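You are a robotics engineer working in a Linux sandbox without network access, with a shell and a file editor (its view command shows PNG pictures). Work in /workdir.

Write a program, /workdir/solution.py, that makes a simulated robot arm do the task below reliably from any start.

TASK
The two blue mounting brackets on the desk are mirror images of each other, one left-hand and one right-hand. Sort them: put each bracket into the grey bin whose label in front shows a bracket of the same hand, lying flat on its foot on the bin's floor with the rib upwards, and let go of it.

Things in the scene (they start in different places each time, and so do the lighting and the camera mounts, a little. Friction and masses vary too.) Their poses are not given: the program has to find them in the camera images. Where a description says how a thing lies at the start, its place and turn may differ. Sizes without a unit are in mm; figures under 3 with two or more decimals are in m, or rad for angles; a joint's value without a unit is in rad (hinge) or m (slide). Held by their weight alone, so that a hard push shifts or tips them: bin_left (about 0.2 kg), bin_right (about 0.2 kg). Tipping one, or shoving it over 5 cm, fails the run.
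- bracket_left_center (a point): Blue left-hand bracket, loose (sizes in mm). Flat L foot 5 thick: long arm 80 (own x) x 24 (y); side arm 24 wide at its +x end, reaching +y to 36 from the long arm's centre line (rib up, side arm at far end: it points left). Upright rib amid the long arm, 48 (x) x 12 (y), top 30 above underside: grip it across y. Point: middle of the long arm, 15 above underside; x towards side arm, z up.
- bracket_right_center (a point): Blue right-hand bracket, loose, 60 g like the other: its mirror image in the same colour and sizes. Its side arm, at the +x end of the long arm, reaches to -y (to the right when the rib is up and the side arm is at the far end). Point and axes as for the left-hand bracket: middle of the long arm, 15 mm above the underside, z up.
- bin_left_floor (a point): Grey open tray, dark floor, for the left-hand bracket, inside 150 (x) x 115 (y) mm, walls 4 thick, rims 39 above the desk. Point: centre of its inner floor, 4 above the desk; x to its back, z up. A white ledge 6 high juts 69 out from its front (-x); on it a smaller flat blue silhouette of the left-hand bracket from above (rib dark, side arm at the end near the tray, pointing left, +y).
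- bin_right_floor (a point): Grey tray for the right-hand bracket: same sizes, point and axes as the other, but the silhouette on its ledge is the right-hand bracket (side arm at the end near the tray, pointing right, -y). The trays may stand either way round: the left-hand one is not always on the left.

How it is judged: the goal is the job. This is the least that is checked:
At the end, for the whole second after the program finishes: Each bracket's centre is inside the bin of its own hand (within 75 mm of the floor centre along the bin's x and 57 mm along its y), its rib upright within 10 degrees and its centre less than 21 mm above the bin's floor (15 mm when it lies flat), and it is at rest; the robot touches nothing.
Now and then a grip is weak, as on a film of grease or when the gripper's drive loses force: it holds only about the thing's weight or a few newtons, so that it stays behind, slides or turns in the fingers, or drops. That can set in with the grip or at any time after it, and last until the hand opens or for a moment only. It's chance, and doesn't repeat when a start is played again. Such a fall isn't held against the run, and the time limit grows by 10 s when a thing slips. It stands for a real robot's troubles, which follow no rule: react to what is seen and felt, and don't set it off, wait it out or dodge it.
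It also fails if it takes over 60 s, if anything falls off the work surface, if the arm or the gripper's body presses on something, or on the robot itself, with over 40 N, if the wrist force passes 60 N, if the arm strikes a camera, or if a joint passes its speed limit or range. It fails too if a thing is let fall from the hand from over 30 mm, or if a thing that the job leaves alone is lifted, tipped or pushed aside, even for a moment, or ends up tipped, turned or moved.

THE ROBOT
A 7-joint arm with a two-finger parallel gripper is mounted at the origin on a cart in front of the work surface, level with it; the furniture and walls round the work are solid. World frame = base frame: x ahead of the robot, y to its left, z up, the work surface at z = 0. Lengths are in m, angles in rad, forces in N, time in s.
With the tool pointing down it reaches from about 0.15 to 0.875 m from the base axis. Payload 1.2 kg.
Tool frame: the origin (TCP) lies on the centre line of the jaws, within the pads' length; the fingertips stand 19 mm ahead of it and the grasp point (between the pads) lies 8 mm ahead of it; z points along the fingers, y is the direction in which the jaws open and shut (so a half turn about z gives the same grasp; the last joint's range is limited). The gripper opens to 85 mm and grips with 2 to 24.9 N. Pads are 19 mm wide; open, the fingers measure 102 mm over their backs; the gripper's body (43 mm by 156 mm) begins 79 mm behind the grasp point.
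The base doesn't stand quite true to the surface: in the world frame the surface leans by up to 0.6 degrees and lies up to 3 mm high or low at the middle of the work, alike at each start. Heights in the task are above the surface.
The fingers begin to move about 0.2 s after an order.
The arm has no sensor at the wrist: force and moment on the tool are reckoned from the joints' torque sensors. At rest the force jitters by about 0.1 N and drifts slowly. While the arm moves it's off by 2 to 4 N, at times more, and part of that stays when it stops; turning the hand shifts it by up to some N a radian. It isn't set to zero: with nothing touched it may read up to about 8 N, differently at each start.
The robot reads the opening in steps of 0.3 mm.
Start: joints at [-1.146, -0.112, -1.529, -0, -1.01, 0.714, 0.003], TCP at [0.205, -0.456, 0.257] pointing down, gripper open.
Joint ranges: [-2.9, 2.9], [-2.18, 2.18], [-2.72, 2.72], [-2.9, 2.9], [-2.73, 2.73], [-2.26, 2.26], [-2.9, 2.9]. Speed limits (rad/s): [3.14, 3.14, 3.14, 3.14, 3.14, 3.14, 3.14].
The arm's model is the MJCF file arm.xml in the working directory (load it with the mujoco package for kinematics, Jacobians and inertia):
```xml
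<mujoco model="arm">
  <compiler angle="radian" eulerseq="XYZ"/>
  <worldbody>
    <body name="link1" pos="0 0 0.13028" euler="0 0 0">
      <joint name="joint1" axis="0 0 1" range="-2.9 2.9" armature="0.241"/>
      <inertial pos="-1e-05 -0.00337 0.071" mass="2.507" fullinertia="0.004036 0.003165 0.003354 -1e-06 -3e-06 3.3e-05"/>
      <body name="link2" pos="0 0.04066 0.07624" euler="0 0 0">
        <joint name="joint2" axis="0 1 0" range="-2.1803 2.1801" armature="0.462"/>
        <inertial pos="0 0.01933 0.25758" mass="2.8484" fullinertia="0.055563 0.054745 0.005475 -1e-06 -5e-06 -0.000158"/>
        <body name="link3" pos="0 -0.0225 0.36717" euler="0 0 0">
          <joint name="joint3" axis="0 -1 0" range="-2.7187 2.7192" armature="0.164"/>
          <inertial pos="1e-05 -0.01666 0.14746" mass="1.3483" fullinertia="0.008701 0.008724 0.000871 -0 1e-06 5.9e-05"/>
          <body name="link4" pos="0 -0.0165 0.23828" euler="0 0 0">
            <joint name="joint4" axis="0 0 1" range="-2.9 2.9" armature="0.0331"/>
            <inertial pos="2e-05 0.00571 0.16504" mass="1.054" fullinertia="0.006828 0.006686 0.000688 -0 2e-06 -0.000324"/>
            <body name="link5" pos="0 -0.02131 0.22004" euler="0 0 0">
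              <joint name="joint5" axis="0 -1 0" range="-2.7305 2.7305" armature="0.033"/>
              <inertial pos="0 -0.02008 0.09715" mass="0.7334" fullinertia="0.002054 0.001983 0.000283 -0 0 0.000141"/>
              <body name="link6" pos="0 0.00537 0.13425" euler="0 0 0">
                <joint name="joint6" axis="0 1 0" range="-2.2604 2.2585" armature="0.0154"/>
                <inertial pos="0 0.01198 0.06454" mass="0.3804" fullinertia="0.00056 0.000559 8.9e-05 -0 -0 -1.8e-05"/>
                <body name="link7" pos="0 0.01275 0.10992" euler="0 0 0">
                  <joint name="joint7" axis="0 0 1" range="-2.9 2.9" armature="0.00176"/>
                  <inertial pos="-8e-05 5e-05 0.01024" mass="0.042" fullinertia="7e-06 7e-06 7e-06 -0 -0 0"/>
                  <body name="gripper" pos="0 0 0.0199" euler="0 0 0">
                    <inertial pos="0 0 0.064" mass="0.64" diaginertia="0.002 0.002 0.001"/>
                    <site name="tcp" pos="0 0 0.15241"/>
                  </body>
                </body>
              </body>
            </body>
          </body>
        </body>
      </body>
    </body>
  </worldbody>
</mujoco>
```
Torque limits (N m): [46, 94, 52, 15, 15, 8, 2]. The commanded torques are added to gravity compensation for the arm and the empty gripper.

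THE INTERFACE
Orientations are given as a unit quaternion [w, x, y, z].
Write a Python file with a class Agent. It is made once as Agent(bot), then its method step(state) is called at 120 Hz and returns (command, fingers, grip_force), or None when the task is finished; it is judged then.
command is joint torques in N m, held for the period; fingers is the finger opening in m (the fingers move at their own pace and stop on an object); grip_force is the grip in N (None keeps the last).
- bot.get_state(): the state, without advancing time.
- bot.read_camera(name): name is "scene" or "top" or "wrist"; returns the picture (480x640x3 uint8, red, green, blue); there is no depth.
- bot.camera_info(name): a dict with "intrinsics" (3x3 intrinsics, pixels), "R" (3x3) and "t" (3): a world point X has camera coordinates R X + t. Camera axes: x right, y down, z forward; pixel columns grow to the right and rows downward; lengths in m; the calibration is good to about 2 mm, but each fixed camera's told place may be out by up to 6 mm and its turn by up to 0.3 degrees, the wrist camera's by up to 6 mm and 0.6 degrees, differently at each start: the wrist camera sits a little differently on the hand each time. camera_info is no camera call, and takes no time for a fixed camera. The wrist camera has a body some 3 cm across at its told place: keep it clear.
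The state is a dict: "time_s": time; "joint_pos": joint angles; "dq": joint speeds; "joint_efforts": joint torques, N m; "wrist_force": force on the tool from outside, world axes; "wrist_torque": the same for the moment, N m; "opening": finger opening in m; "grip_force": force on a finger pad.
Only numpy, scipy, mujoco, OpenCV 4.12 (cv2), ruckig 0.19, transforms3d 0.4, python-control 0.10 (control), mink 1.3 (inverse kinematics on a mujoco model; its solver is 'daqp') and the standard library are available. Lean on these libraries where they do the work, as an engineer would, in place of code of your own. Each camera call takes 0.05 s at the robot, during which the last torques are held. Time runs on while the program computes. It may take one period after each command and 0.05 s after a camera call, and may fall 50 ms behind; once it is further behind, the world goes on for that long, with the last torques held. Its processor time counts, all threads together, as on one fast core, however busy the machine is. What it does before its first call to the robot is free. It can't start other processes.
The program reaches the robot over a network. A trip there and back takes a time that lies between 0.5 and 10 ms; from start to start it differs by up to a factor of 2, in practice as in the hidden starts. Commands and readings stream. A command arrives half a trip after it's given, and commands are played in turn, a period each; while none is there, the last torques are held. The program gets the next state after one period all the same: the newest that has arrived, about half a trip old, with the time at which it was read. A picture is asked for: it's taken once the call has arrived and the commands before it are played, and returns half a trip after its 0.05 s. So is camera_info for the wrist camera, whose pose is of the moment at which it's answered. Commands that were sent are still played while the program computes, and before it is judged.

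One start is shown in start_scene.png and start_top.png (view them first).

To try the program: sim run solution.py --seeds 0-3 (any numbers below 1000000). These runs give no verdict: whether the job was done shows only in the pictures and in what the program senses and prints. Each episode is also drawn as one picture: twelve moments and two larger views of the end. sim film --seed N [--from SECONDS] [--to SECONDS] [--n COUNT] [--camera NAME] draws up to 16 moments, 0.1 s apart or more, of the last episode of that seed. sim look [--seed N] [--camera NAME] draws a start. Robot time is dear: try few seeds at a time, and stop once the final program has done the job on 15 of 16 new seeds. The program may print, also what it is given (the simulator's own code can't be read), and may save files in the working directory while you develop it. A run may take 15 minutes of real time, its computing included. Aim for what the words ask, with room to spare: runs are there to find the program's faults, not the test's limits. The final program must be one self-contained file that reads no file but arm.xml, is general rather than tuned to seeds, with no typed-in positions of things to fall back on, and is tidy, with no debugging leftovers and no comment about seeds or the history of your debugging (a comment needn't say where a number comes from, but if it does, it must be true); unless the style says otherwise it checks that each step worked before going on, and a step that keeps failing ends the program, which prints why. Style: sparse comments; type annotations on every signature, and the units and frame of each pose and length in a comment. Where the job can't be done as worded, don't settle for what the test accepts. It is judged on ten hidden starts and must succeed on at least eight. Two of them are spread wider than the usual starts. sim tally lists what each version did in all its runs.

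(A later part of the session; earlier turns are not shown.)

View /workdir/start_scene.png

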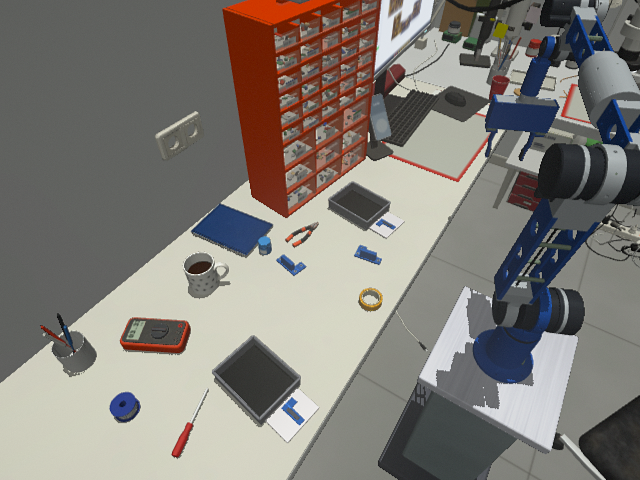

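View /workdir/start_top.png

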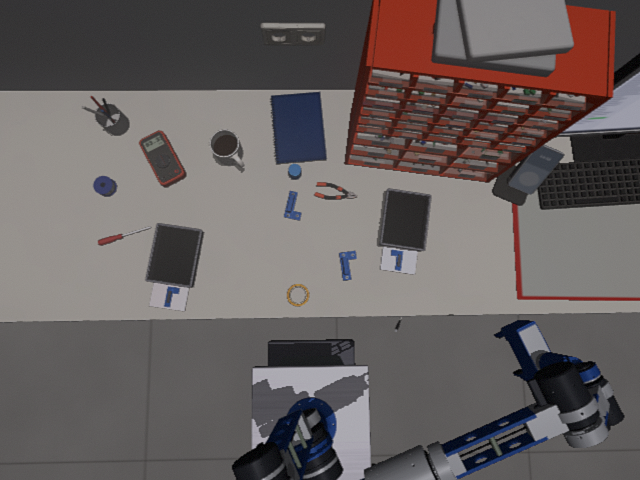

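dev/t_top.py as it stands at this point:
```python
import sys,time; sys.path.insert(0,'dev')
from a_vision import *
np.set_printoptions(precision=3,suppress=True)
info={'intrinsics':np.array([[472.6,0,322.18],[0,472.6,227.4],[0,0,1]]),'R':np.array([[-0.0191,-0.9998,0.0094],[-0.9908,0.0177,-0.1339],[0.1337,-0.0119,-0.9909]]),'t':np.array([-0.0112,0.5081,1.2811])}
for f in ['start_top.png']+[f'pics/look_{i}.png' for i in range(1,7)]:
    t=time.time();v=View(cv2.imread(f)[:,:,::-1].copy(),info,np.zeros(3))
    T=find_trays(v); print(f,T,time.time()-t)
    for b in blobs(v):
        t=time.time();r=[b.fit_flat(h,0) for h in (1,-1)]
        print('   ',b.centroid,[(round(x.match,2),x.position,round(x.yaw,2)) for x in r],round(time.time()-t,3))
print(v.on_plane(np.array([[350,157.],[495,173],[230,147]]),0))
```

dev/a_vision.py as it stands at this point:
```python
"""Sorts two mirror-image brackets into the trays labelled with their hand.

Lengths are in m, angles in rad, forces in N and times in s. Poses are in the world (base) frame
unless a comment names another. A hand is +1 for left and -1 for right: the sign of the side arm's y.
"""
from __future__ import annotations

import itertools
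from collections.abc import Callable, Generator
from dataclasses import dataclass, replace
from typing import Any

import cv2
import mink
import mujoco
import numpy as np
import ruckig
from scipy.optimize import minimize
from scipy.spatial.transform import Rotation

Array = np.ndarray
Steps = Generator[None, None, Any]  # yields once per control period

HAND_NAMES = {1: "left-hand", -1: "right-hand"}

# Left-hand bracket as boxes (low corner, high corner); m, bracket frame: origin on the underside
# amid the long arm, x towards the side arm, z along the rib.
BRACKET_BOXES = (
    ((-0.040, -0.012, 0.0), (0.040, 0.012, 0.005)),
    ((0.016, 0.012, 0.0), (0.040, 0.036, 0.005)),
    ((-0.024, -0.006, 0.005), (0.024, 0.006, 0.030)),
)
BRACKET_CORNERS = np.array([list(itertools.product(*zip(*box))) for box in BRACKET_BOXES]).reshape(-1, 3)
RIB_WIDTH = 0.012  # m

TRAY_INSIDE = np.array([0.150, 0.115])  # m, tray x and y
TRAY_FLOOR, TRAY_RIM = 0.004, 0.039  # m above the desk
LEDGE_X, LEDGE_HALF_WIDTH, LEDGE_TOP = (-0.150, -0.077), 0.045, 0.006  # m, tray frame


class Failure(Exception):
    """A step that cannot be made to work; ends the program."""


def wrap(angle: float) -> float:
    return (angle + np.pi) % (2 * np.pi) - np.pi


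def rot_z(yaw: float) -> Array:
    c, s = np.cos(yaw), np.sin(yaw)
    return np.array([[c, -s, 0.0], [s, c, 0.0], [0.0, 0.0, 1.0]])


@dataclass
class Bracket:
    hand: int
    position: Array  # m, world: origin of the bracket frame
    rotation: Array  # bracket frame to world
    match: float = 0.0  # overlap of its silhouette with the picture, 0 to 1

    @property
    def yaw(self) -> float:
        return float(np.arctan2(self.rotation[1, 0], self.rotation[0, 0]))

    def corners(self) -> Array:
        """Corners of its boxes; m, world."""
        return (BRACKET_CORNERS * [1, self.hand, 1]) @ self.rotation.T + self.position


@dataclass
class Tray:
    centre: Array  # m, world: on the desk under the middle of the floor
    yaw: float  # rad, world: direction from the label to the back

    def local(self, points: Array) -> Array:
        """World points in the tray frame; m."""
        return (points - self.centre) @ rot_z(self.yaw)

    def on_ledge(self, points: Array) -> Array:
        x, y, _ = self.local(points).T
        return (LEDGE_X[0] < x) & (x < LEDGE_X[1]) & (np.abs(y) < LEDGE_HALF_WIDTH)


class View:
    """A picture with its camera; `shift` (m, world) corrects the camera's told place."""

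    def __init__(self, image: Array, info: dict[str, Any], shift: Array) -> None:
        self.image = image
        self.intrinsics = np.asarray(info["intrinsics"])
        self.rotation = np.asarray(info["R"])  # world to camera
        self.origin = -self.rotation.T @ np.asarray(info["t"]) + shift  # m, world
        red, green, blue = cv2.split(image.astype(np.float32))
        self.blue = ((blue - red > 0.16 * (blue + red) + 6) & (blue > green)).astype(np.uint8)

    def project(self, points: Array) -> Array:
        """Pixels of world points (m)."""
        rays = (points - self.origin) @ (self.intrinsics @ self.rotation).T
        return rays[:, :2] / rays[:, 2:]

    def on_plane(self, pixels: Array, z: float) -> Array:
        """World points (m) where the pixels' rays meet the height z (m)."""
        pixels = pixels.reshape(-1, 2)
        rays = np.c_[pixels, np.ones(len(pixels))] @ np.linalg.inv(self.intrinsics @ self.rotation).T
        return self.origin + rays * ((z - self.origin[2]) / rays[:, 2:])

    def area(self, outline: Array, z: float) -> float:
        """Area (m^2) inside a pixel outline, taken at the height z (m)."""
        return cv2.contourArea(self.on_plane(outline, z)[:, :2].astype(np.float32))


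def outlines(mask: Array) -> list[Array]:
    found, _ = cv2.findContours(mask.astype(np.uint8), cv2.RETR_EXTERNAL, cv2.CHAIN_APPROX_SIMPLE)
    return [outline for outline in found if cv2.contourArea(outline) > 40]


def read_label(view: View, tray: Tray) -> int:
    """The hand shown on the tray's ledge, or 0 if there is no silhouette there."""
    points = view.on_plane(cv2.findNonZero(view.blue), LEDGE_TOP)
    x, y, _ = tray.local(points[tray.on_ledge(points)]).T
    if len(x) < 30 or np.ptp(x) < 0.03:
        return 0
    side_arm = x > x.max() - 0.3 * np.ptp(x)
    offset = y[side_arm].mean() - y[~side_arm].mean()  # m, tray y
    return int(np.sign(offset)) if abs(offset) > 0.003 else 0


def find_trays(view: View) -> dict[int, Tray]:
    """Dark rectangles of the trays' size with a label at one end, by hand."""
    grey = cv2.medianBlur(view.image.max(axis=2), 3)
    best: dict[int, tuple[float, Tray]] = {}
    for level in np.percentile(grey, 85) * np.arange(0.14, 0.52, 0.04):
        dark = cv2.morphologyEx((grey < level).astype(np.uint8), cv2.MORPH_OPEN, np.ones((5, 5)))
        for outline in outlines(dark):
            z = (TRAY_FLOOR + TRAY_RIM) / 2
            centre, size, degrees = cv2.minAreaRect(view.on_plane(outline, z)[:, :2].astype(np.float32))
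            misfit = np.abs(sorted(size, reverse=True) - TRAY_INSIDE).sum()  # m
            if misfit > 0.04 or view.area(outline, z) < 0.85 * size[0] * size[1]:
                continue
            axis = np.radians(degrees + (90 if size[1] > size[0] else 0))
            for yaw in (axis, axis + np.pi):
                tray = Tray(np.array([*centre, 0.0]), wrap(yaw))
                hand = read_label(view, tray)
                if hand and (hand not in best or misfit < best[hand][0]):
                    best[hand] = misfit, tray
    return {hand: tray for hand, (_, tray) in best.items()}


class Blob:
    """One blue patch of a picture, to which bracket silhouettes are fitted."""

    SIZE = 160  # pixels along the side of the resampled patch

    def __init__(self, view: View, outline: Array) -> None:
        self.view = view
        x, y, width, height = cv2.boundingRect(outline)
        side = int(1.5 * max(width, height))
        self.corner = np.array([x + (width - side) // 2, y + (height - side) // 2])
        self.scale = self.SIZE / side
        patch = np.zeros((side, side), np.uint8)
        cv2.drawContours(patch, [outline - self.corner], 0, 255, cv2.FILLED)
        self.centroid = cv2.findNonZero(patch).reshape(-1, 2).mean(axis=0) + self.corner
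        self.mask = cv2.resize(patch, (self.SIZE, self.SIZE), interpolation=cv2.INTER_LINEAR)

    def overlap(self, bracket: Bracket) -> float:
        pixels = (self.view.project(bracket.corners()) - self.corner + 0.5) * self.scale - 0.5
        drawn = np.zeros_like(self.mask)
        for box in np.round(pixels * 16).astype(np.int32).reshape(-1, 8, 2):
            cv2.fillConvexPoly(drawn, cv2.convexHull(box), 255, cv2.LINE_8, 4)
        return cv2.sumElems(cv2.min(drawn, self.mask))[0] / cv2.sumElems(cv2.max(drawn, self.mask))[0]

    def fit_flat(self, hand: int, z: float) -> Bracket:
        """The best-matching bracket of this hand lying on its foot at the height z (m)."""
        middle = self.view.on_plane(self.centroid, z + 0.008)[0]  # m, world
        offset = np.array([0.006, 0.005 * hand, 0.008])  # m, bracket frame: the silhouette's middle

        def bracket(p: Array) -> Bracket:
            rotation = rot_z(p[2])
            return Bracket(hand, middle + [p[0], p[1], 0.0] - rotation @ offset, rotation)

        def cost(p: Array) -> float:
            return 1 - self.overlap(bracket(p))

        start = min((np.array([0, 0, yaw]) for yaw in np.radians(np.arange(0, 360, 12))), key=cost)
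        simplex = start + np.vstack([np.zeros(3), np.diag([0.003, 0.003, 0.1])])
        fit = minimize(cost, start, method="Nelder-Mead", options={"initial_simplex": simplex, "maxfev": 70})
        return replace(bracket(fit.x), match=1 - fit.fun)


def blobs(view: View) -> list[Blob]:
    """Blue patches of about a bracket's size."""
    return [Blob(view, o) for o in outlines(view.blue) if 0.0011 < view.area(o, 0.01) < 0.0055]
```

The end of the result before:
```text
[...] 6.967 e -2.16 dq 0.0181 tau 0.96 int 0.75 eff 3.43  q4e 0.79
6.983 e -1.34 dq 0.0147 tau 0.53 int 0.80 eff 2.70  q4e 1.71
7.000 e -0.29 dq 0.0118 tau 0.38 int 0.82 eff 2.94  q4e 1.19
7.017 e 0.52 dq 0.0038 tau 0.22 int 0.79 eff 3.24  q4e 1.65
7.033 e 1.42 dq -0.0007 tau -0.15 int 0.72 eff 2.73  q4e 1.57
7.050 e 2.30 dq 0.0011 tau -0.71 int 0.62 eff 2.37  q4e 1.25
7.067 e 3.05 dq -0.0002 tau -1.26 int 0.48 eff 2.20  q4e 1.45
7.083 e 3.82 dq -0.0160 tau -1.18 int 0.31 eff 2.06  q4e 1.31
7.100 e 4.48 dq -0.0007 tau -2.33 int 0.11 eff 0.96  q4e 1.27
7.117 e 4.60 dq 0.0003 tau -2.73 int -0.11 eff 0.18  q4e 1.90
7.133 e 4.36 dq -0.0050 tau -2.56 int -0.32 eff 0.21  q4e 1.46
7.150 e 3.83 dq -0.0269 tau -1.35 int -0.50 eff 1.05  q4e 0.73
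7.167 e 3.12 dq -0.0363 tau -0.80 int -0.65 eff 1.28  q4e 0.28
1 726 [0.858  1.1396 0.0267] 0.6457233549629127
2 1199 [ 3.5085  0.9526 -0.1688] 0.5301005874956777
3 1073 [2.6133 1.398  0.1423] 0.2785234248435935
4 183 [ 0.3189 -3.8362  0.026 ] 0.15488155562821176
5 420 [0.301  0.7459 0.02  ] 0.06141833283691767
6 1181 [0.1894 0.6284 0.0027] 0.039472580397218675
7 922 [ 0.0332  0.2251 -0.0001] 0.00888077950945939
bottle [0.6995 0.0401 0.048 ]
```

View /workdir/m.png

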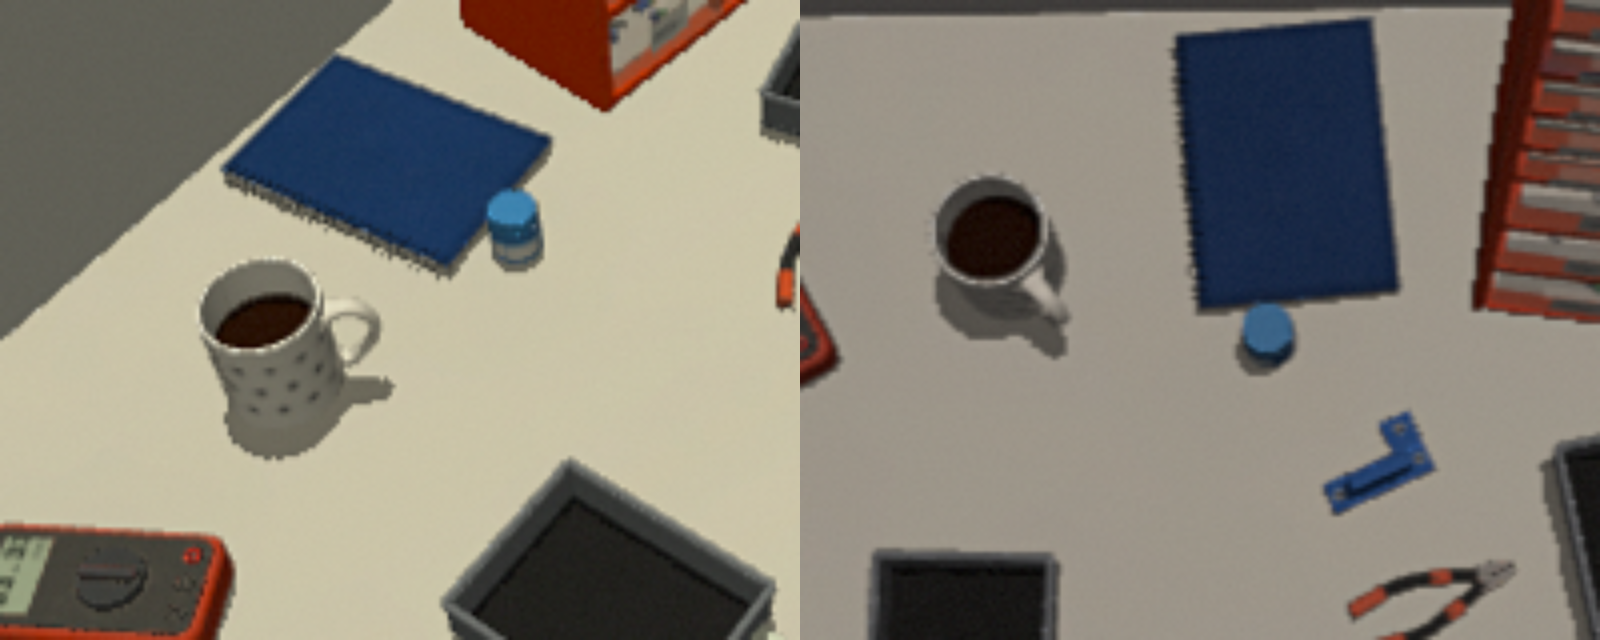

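```bash
cd /workdir; cat > dev/drop.py <<'E'
import mujoco,numpy as np,collections
from scipy.spatial.transform import Rotation as R
m=mujoco.MjModel.from_xml_string('''<mujoco><option timestep="0.001" cone="elliptic"/><default><geom solref="0.005 1" friction="0.6"/></default><worldbody><geom type="plane" size="1 1 1"/>
<body><freejoint/><geom type="box" size=".04 .012 .0025" pos="0 0 .0025" density="2230"/><geom type="box" size=".012 .012 .0025" pos=".028 .024 .0025" density="2230"/><geom type="box" size=".024 .006 .0125" pos="0 0 .0175" density="2230"/></body></worldbody></mujoco>''')
print(m.body_ipos[1]); g=np.random.default_rng(0)
for h,v,t in [(.068,0,.3),(.068,.2,.3),(.068,.35,.3),(.068,.5,.3),(.068,.2,.8),(.05,.35,.3),(.1,.35,.3),(.06,0,3)]:
    C=collections.Counter()
    for k in range(150):
        d=mujoco.MjData(m); d.qpos[2]=h; d.qpos[3:]=R.from_rotvec([g.uniform(-1,1)*(3 if t>1 else .05),g.uniform(-t,t),0]).as_quat(scalar_first=True); a=g.uniform(0,7); d.qvel[:2]=v*np.cos(a),v*np.sin(a); d.qvel[4]=g.normal()*2
        mujoco.mj_step(m,d,1200); C[tuple(float(x) for x in np.round(d.xmat[1][6:],1)+0)]+=1
    print(h,v,t,C.most_common(7))
E
python dev/drop.py; for s in $(seq 7 22); do sim look --seed $s --camera top >/dev/null; done; python -c "
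import cv2,numpy as np
I=[cv2.imread(f'pics/look_{i}.png')[90:330,100:520] for i in range(9,25)]
cv2.imwrite('m.png',np.vstack([np.hstack(I[i:i+4]) for i in range(0,16,4)]))"; sed -i "s/range(1,7)\]/[*range(1,7),*range(9,25)]]/" dev/t_top.py; python - <<'E'
import re
s=open('dev/t_top.py').read()
s=s[:s.index('    t=time.time();v=')]+'''    v=View(cv2.imread(f)[:,:,::-1].copy(),info,np.zeros(3)); T=find_trays(v); bl=blobs(v)
    r={h:sorted((b.fit_flat(h,0) for b in bl),key=lambda b:-b.match) for h in (1,-1)}
    print(f[-7:],*[f'T{h} {T[h].centre[:2]} {T[h].yaw:.2f} B {r[h][0].position[:2]} {r[h][0].match:.2f}/{r[h][1].match:.2f} |' for h in (1,-1)])
'''
open('dev/t_top.py','w').write(s)
E
python dev/t_top.py
```

View /workdir/m.png

```text
[0.003      0.00257143 0.01053571]
0.068 0 0.3 [((0.0, 0.0, 1.0), 150)]
0.068 0.2 0.3 [((0.0, 0.0, 1.0), 150)]
0.068 0.35 0.3 [((0.0, 0.0, 1.0), 150)]
0.068 0.5 0.3 [((0.0, 0.0, 1.0), 150)]
0.068 0.2 0.8 [((0.0, 0.0, 1.0), 150)]
0.05 0.35 0.3 [((0.0, 0.0, 1.0), 150)]
0.1 0.35 0.3 [((0.0, 0.0, 1.0), 150)]
0.06 0 3 [((0.0, -0.6, -0.8), 70), ((0.0, 0.0, -1.0), 34), ((0.0, 1.0, -0.2), 29), ((0.0, 0.0, 1.0), 16), ((-0.8, 0.0, -0.5), 1)]
top.png T1 [ 0.529 -0.257] -0.16 B [0.581 0.069] 0.82/0.65 | T-1 [0.44  0.395] -0.17 B [ 0.401 -0.082] 0.85/0.66 |
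k_1.png T1 [ 0.544 -0.23 ] 0.18 B [ 0.595 -0.028] 0.81/0.67 | T-1 [0.461 0.268] -0.03 B [ 0.42  -0.115] 0.83/0.59 |
k_2.png T1 [0.511 0.358] -0.15 B [0.564 0.074] 0.80/0.60 | T-1 [ 0.559 -0.324] -0.16 B [ 0.546 -0.093] 0.80/0.61 |
k_3.png T1 [ 0.489 -0.211] 0.03 B [ 0.466 -0.02 ] 0.84/0.65 | T-1 [0.451 0.299] -0.14 B [0.644 0.17 ] 0.79/0.62 |
k_4.png T1 [0.469 0.229] -0.16 B [0.558 0.047] 0.85/0.66 | T-1 [ 0.454 -0.34 ] -0.12 B [ 0.478 -0.159] 0.86/0.62 |
k_5.png T1 [ 0.54  -0.335] -0.08 B [ 0.536 -0.113] 0.82/0.62 | T-1 [0.515 0.312] -0.19 B [0.527 0.057] 0.82/0.60 |
k_6.png T1 [0.466 0.372] -0.09 B [0.561 0.19 ] 0.79/0.60 | T-1 [ 0.489 -0.195] -0.11 B [ 0.515 -0.024] 0.81/0.61 |
k_9.png T1 [ 0.551 -0.359] -0.11 B [ 0.417 -0.19 ] 0.87/0.68 | T-1 [0.52  0.439] 0.12 B [ 0.604 -0.006] 0.86/0.63 |
_10.png T1 [0.475 0.389] 0.11 B [ 0.421 -0.039] 0.83/0.62 | T-1 [ 0.519 -0.285] -0.05 B [0.538 0.048] 0.81/0.62 |
_11.png T1 [ 0.537 -0.225] 0.08 B [0.487 0.001] 0.81/0.60 | T-1 [0.445 0.202] 0.13 B [ 0.415 -0.058] 0.82/0.60 |
_12.png T1 [0.491 0.212] -0.13 B [0.501 0.056] 0.80/0.63 | T-1 [ 0.558 -0.28 ] 0.15 B [ 0.503 -0.134] 0.80/0.64 |
_13.png T1 [0.553 0.225] -0.22 B [0.459 0.092] 0.84/0.63 | T-1 [ 0.543 -0.235] -0.17 B [ 0.415 -0.046] 0.86/0.62 |
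_14.png T1 [ 0.453 -0.354] -0.17 B [ 0.511 -0.214] 0.79/0.60 | T-1 [0.448 0.251] -0.21 B [0.478 0.102] 0.81/0.60 |
_15.png T1 [ 0.507 -0.362] -0.09 B [ 0.545 -0.146] 0.81/0.64 | T-1 [0.551 0.296] -0.20 B [0.565 0.063] 0.78/0.65 |
_16.png T1 [ 0.415 -0.386] 0.16 B [ 0.389 -0.008] 0.86/0.60 | T-1 [0.436 0.187] 0.08 B [0.61  0.119] 0.81/0.61 |
_17.png T1 [0.475 0.304] -0.20 B [ 0.533 -0.03 ] 0.81/0.64 | T-1 [ 0.461 -0.45 ] -0.06 B [ 0.561 -0.172] 0.83/0.66 |
_18.png T1 [ 0.478 -0.437] -0.07 B [ 0.572 -0.022] 0.82/0.61 | T-1 [0.469 0.321] 0.12 B [0.643 0.096] 0.80/0.61 |
_19.png T1 [0.545 0.329] -0.05 B [0.636 0.578] 0.64/0.63 | T-1 [ 0.49  -0.433] 0.04 B [0.532 0.056] 0.77/0.64 |
_20.png T1 [ 0.46  -0.412] -0.17 B [0.621 0.168] 0.77/0.62 | T-1 [0.456 0.257] 0.01 B [ 0.465 -0.055] 0.81/0.62 |
_21.png T1 [ 0.557 -0.281] -0.17 B [0.612 0.08 ] 0.77/0.64 | T-1 [0.489 0.211] 0.01 B [ 0.367 -0.154] 0.83/0.64 |
_22.png T1 [ 0.444 -0.423] 0.01 B [ 0.503 -0.136] 0.82/0.66 | T-1 [0.438 0.316] 0.18 B [0.492 0.071] 0.81/0.62 |
_23.png T1 [0.436 0.33 ] -0.22 B [ 0.403 -0.153] 0.82/0.63 | T-1 [ 0.534 -0.293] -0.20 B [0.575 0.047] 0.66/0.61 |
_24.png T1 [ 0.404 -0.227] 0.03 B [ 0.523 -0.042] 0.79/0.66 | T-1 [0.491 0.308] 0.10 B [ 0.451 -0.086] 0.81/0.60 |
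```

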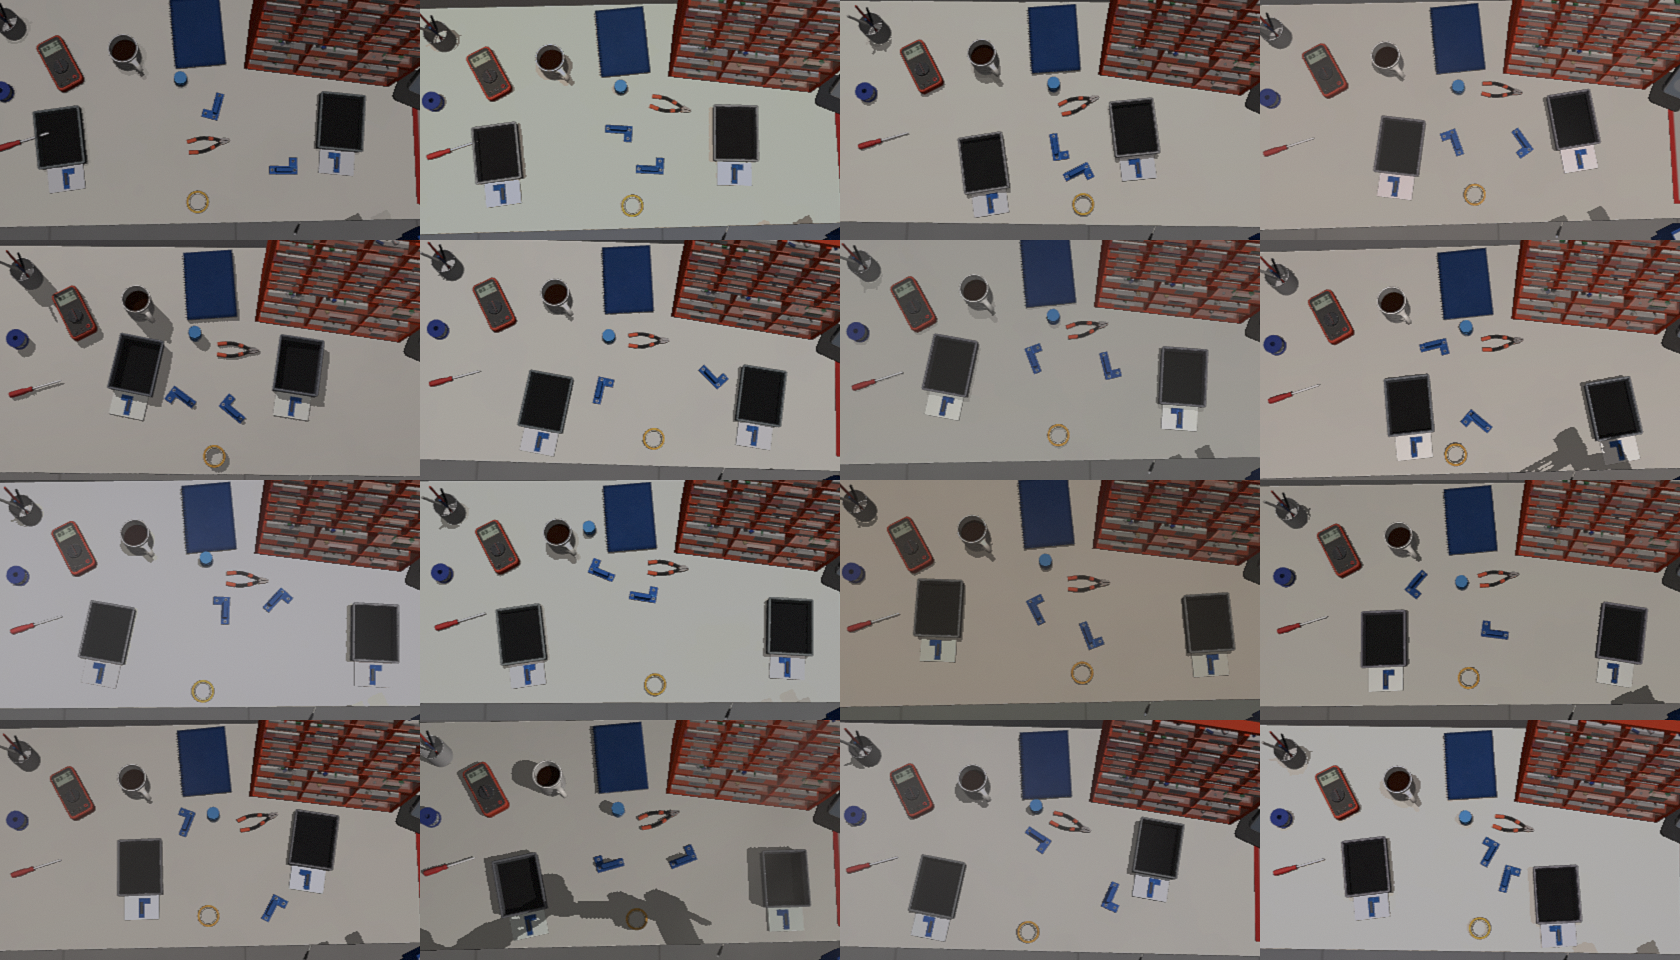

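```bash
cd /workdir; python - <<'E'
s=open('dev/a_vision.py').read()
old=s[s.index("        red, green, blue = cv2.split"):s.index("    def project")]
new='''        sample = image[::8, ::8].reshape(-1, 3)
        lightness = sample.min(axis=1)
        desk = np.median(sample[lightness >= np.percentile(lightness, 75)], axis=0)
        red, green, blue = cv2.split(cv2.transform(image.astype(np.float32), np.diag(160 / desk)))
        self.blue = ((blue - red > 0.13 * (blue + red) + 7) & (blue > green)).astype(np.uint8)

'''
s=s.replace(old,new); open('dev/a_vision.py','w').write(s)
E
python dev/t_top.py; cat >> dev/t_top.py <<'E'
I=[]
for i in [2,4,6,9,13,16,17,19,20,21,22,23]:
    im=cv2.imread(f'pics/look_{i}.png'); v=View(im[:,:,::-1].copy(),info,np.zeros(3))
    im=cv2.resize(im,None,fx=2,fy=2,interpolation=cv2.INTER_NEAREST); mk=cv2.resize(v.blue,None,fx=2,fy=2,interpolation=cv2.INTER_NEAREST); im[mk>0]=(0,255,255)
    for t in find_trays(v).values():
        p=np.array([[1,1,1],[1,-1,1],[-1,-1,1],[-1,1,1]])*[.077,.0595,.039]@rot_z(t.yaw).T+t.centre
        cv2.polylines(im,[(v.project(p)*2+1).astype(np.int32)],True,(0,0,255))
    I.append(im[280:660,280:1000])
cv2.imwrite('m.png',np.vstack([np.hstack(I[i:i+3]) for i in range(0,12,3)]))
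E
python dev/t_top.py >/dev/null
```

View /workdir/m.png

```text
top.png T1 [ 0.529 -0.257] -0.16 B [0.581 0.069] 0.85/0.64 | T-1 [0.44  0.395] -0.17 B [ 0.402 -0.082] 0.89/0.64 |
k_1.png T1 [ 0.544 -0.23 ] 0.18 B [ 0.595 -0.028] 0.87/0.63 | T-1 [0.461 0.268] -0.03 B [ 0.42  -0.115] 0.87/0.62 |
k_2.png T1 [0.511 0.358] -0.15 B [0.564 0.073] 0.81/0.61 | T-1 [ 0.559 -0.324] -0.16 B [ 0.546 -0.092] 0.81/0.62 |
k_3.png T1 [ 0.489 -0.211] 0.03 B [ 0.466 -0.02 ] 0.86/0.65 | T-1 [0.451 0.299] -0.14 B [0.644 0.17 ] 0.84/0.62 |
k_4.png T1 [0.469 0.229] -0.16 B [0.558 0.047] 0.85/0.66 | T-1 [ 0.454 -0.34 ] -0.12 B [ 0.478 -0.159] 0.87/0.62 |
k_5.png T1 [ 0.54  -0.335] -0.08 B [ 0.536 -0.113] 0.83/0.62 | T-1 [0.515 0.312] -0.19 B [0.527 0.056] 0.83/0.62 |
k_6.png T1 [0.466 0.372] -0.09 B [0.561 0.19 ] 0.80/0.61 | T-1 [ 0.489 -0.195] -0.11 B [ 0.515 -0.024] 0.83/0.62 |
k_9.png T1 [ 0.551 -0.359] -0.11 B [ 0.417 -0.189] 0.87/0.63 | T-1 [0.52  0.439] 0.12 B [ 0.604 -0.006] 0.87/0.63 |
_10.png T1 [0.475 0.389] 0.11 B [ 0.421 -0.039] 0.85/0.61 | T-1 [ 0.519 -0.285] -0.05 B [0.538 0.048] 0.83/0.63 |
_11.png T1 [ 0.537 -0.225] 0.08 B [0.487 0.001] 0.84/0.62 | T-1 [0.445 0.202] 0.13 B [ 0.415 -0.058] 0.86/0.62 |
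_12.png T1 [0.491 0.212] -0.13 B [0.5   0.056] 0.85/0.63 | T-1 [ 0.558 -0.28 ] 0.15 B [ 0.503 -0.134] 0.84/0.63 |
_13.png T1 [0.553 0.225] -0.22 B [0.459 0.092] 0.87/0.63 | T-1 [ 0.543 -0.235] -0.17 B [ 0.415 -0.045] 0.87/0.62 |
_14.png T1 [ 0.453 -0.354] -0.17 B [ 0.511 -0.215] 0.84/0.62 | T-1 [0.448 0.251] -0.21 B [0.478 0.102] 0.82/0.62 |
_15.png T1 [ 0.507 -0.362] -0.09 B [ 0.546 -0.147] 0.85/0.65 | T-1 [0.551 0.296] -0.20 B [0.565 0.063] 0.85/0.63 |
_16.png T1 [ 0.415 -0.386] 0.16 B [ 0.389 -0.009] 0.88/0.62 | T-1 [0.436 0.187] 0.08 B [0.61 0.12] 0.85/0.63 |
_17.png T1 [0.475 0.304] -0.20 B [ 0.533 -0.03 ] 0.82/0.64 | T-1 [ 0.461 -0.45 ] -0.06 B [ 0.561 -0.171] 0.85/0.63 |
_18.png T1 [ 0.478 -0.437] -0.07 B [ 0.572 -0.022] 0.85/0.61 | T-1 [0.469 0.321] 0.12 B [0.643 0.095] 0.82/0.63 |
_19.png T1 [0.545 0.329] -0.05 B [ 0.46  -0.091] 0.86/0.62 | T-1 [ 0.49  -0.433] 0.04 B [0.532 0.056] 0.85/0.62 |
_20.png T1 [ 0.46  -0.412] -0.17 B [0.621 0.168] 0.82/0.62 | T-1 [0.456 0.257] 0.01 B [ 0.465 -0.055] 0.83/0.62 |
_21.png T1 [ 0.557 -0.281] -0.17 B [0.612 0.079] 0.81/0.62 | T-1 [0.489 0.211] 0.01 B [ 0.367 -0.154] 0.85/0.63 |
_22.png T1 [ 0.444 -0.423] 0.01 B [ 0.502 -0.136] 0.85/0.64 | T-1 [0.438 0.316] 0.18 B [0.492 0.071] 0.86/0.63 |
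_23.png T1 [0.436 0.33 ] -0.22 B [ 0.403 -0.153] 0.85/0.62 | T-1 [ 0.534 -0.293] -0.20 B [0.575 0.048] 0.81/0.63 |
_24.png T1 [ 0.404 -0.227] 0.03 B [ 0.522 -0.042] 0.80/0.66 | T-1 [0.491 0.308] 0.10 B [ 0.451 -0.086] 0.82/0.62 |
```

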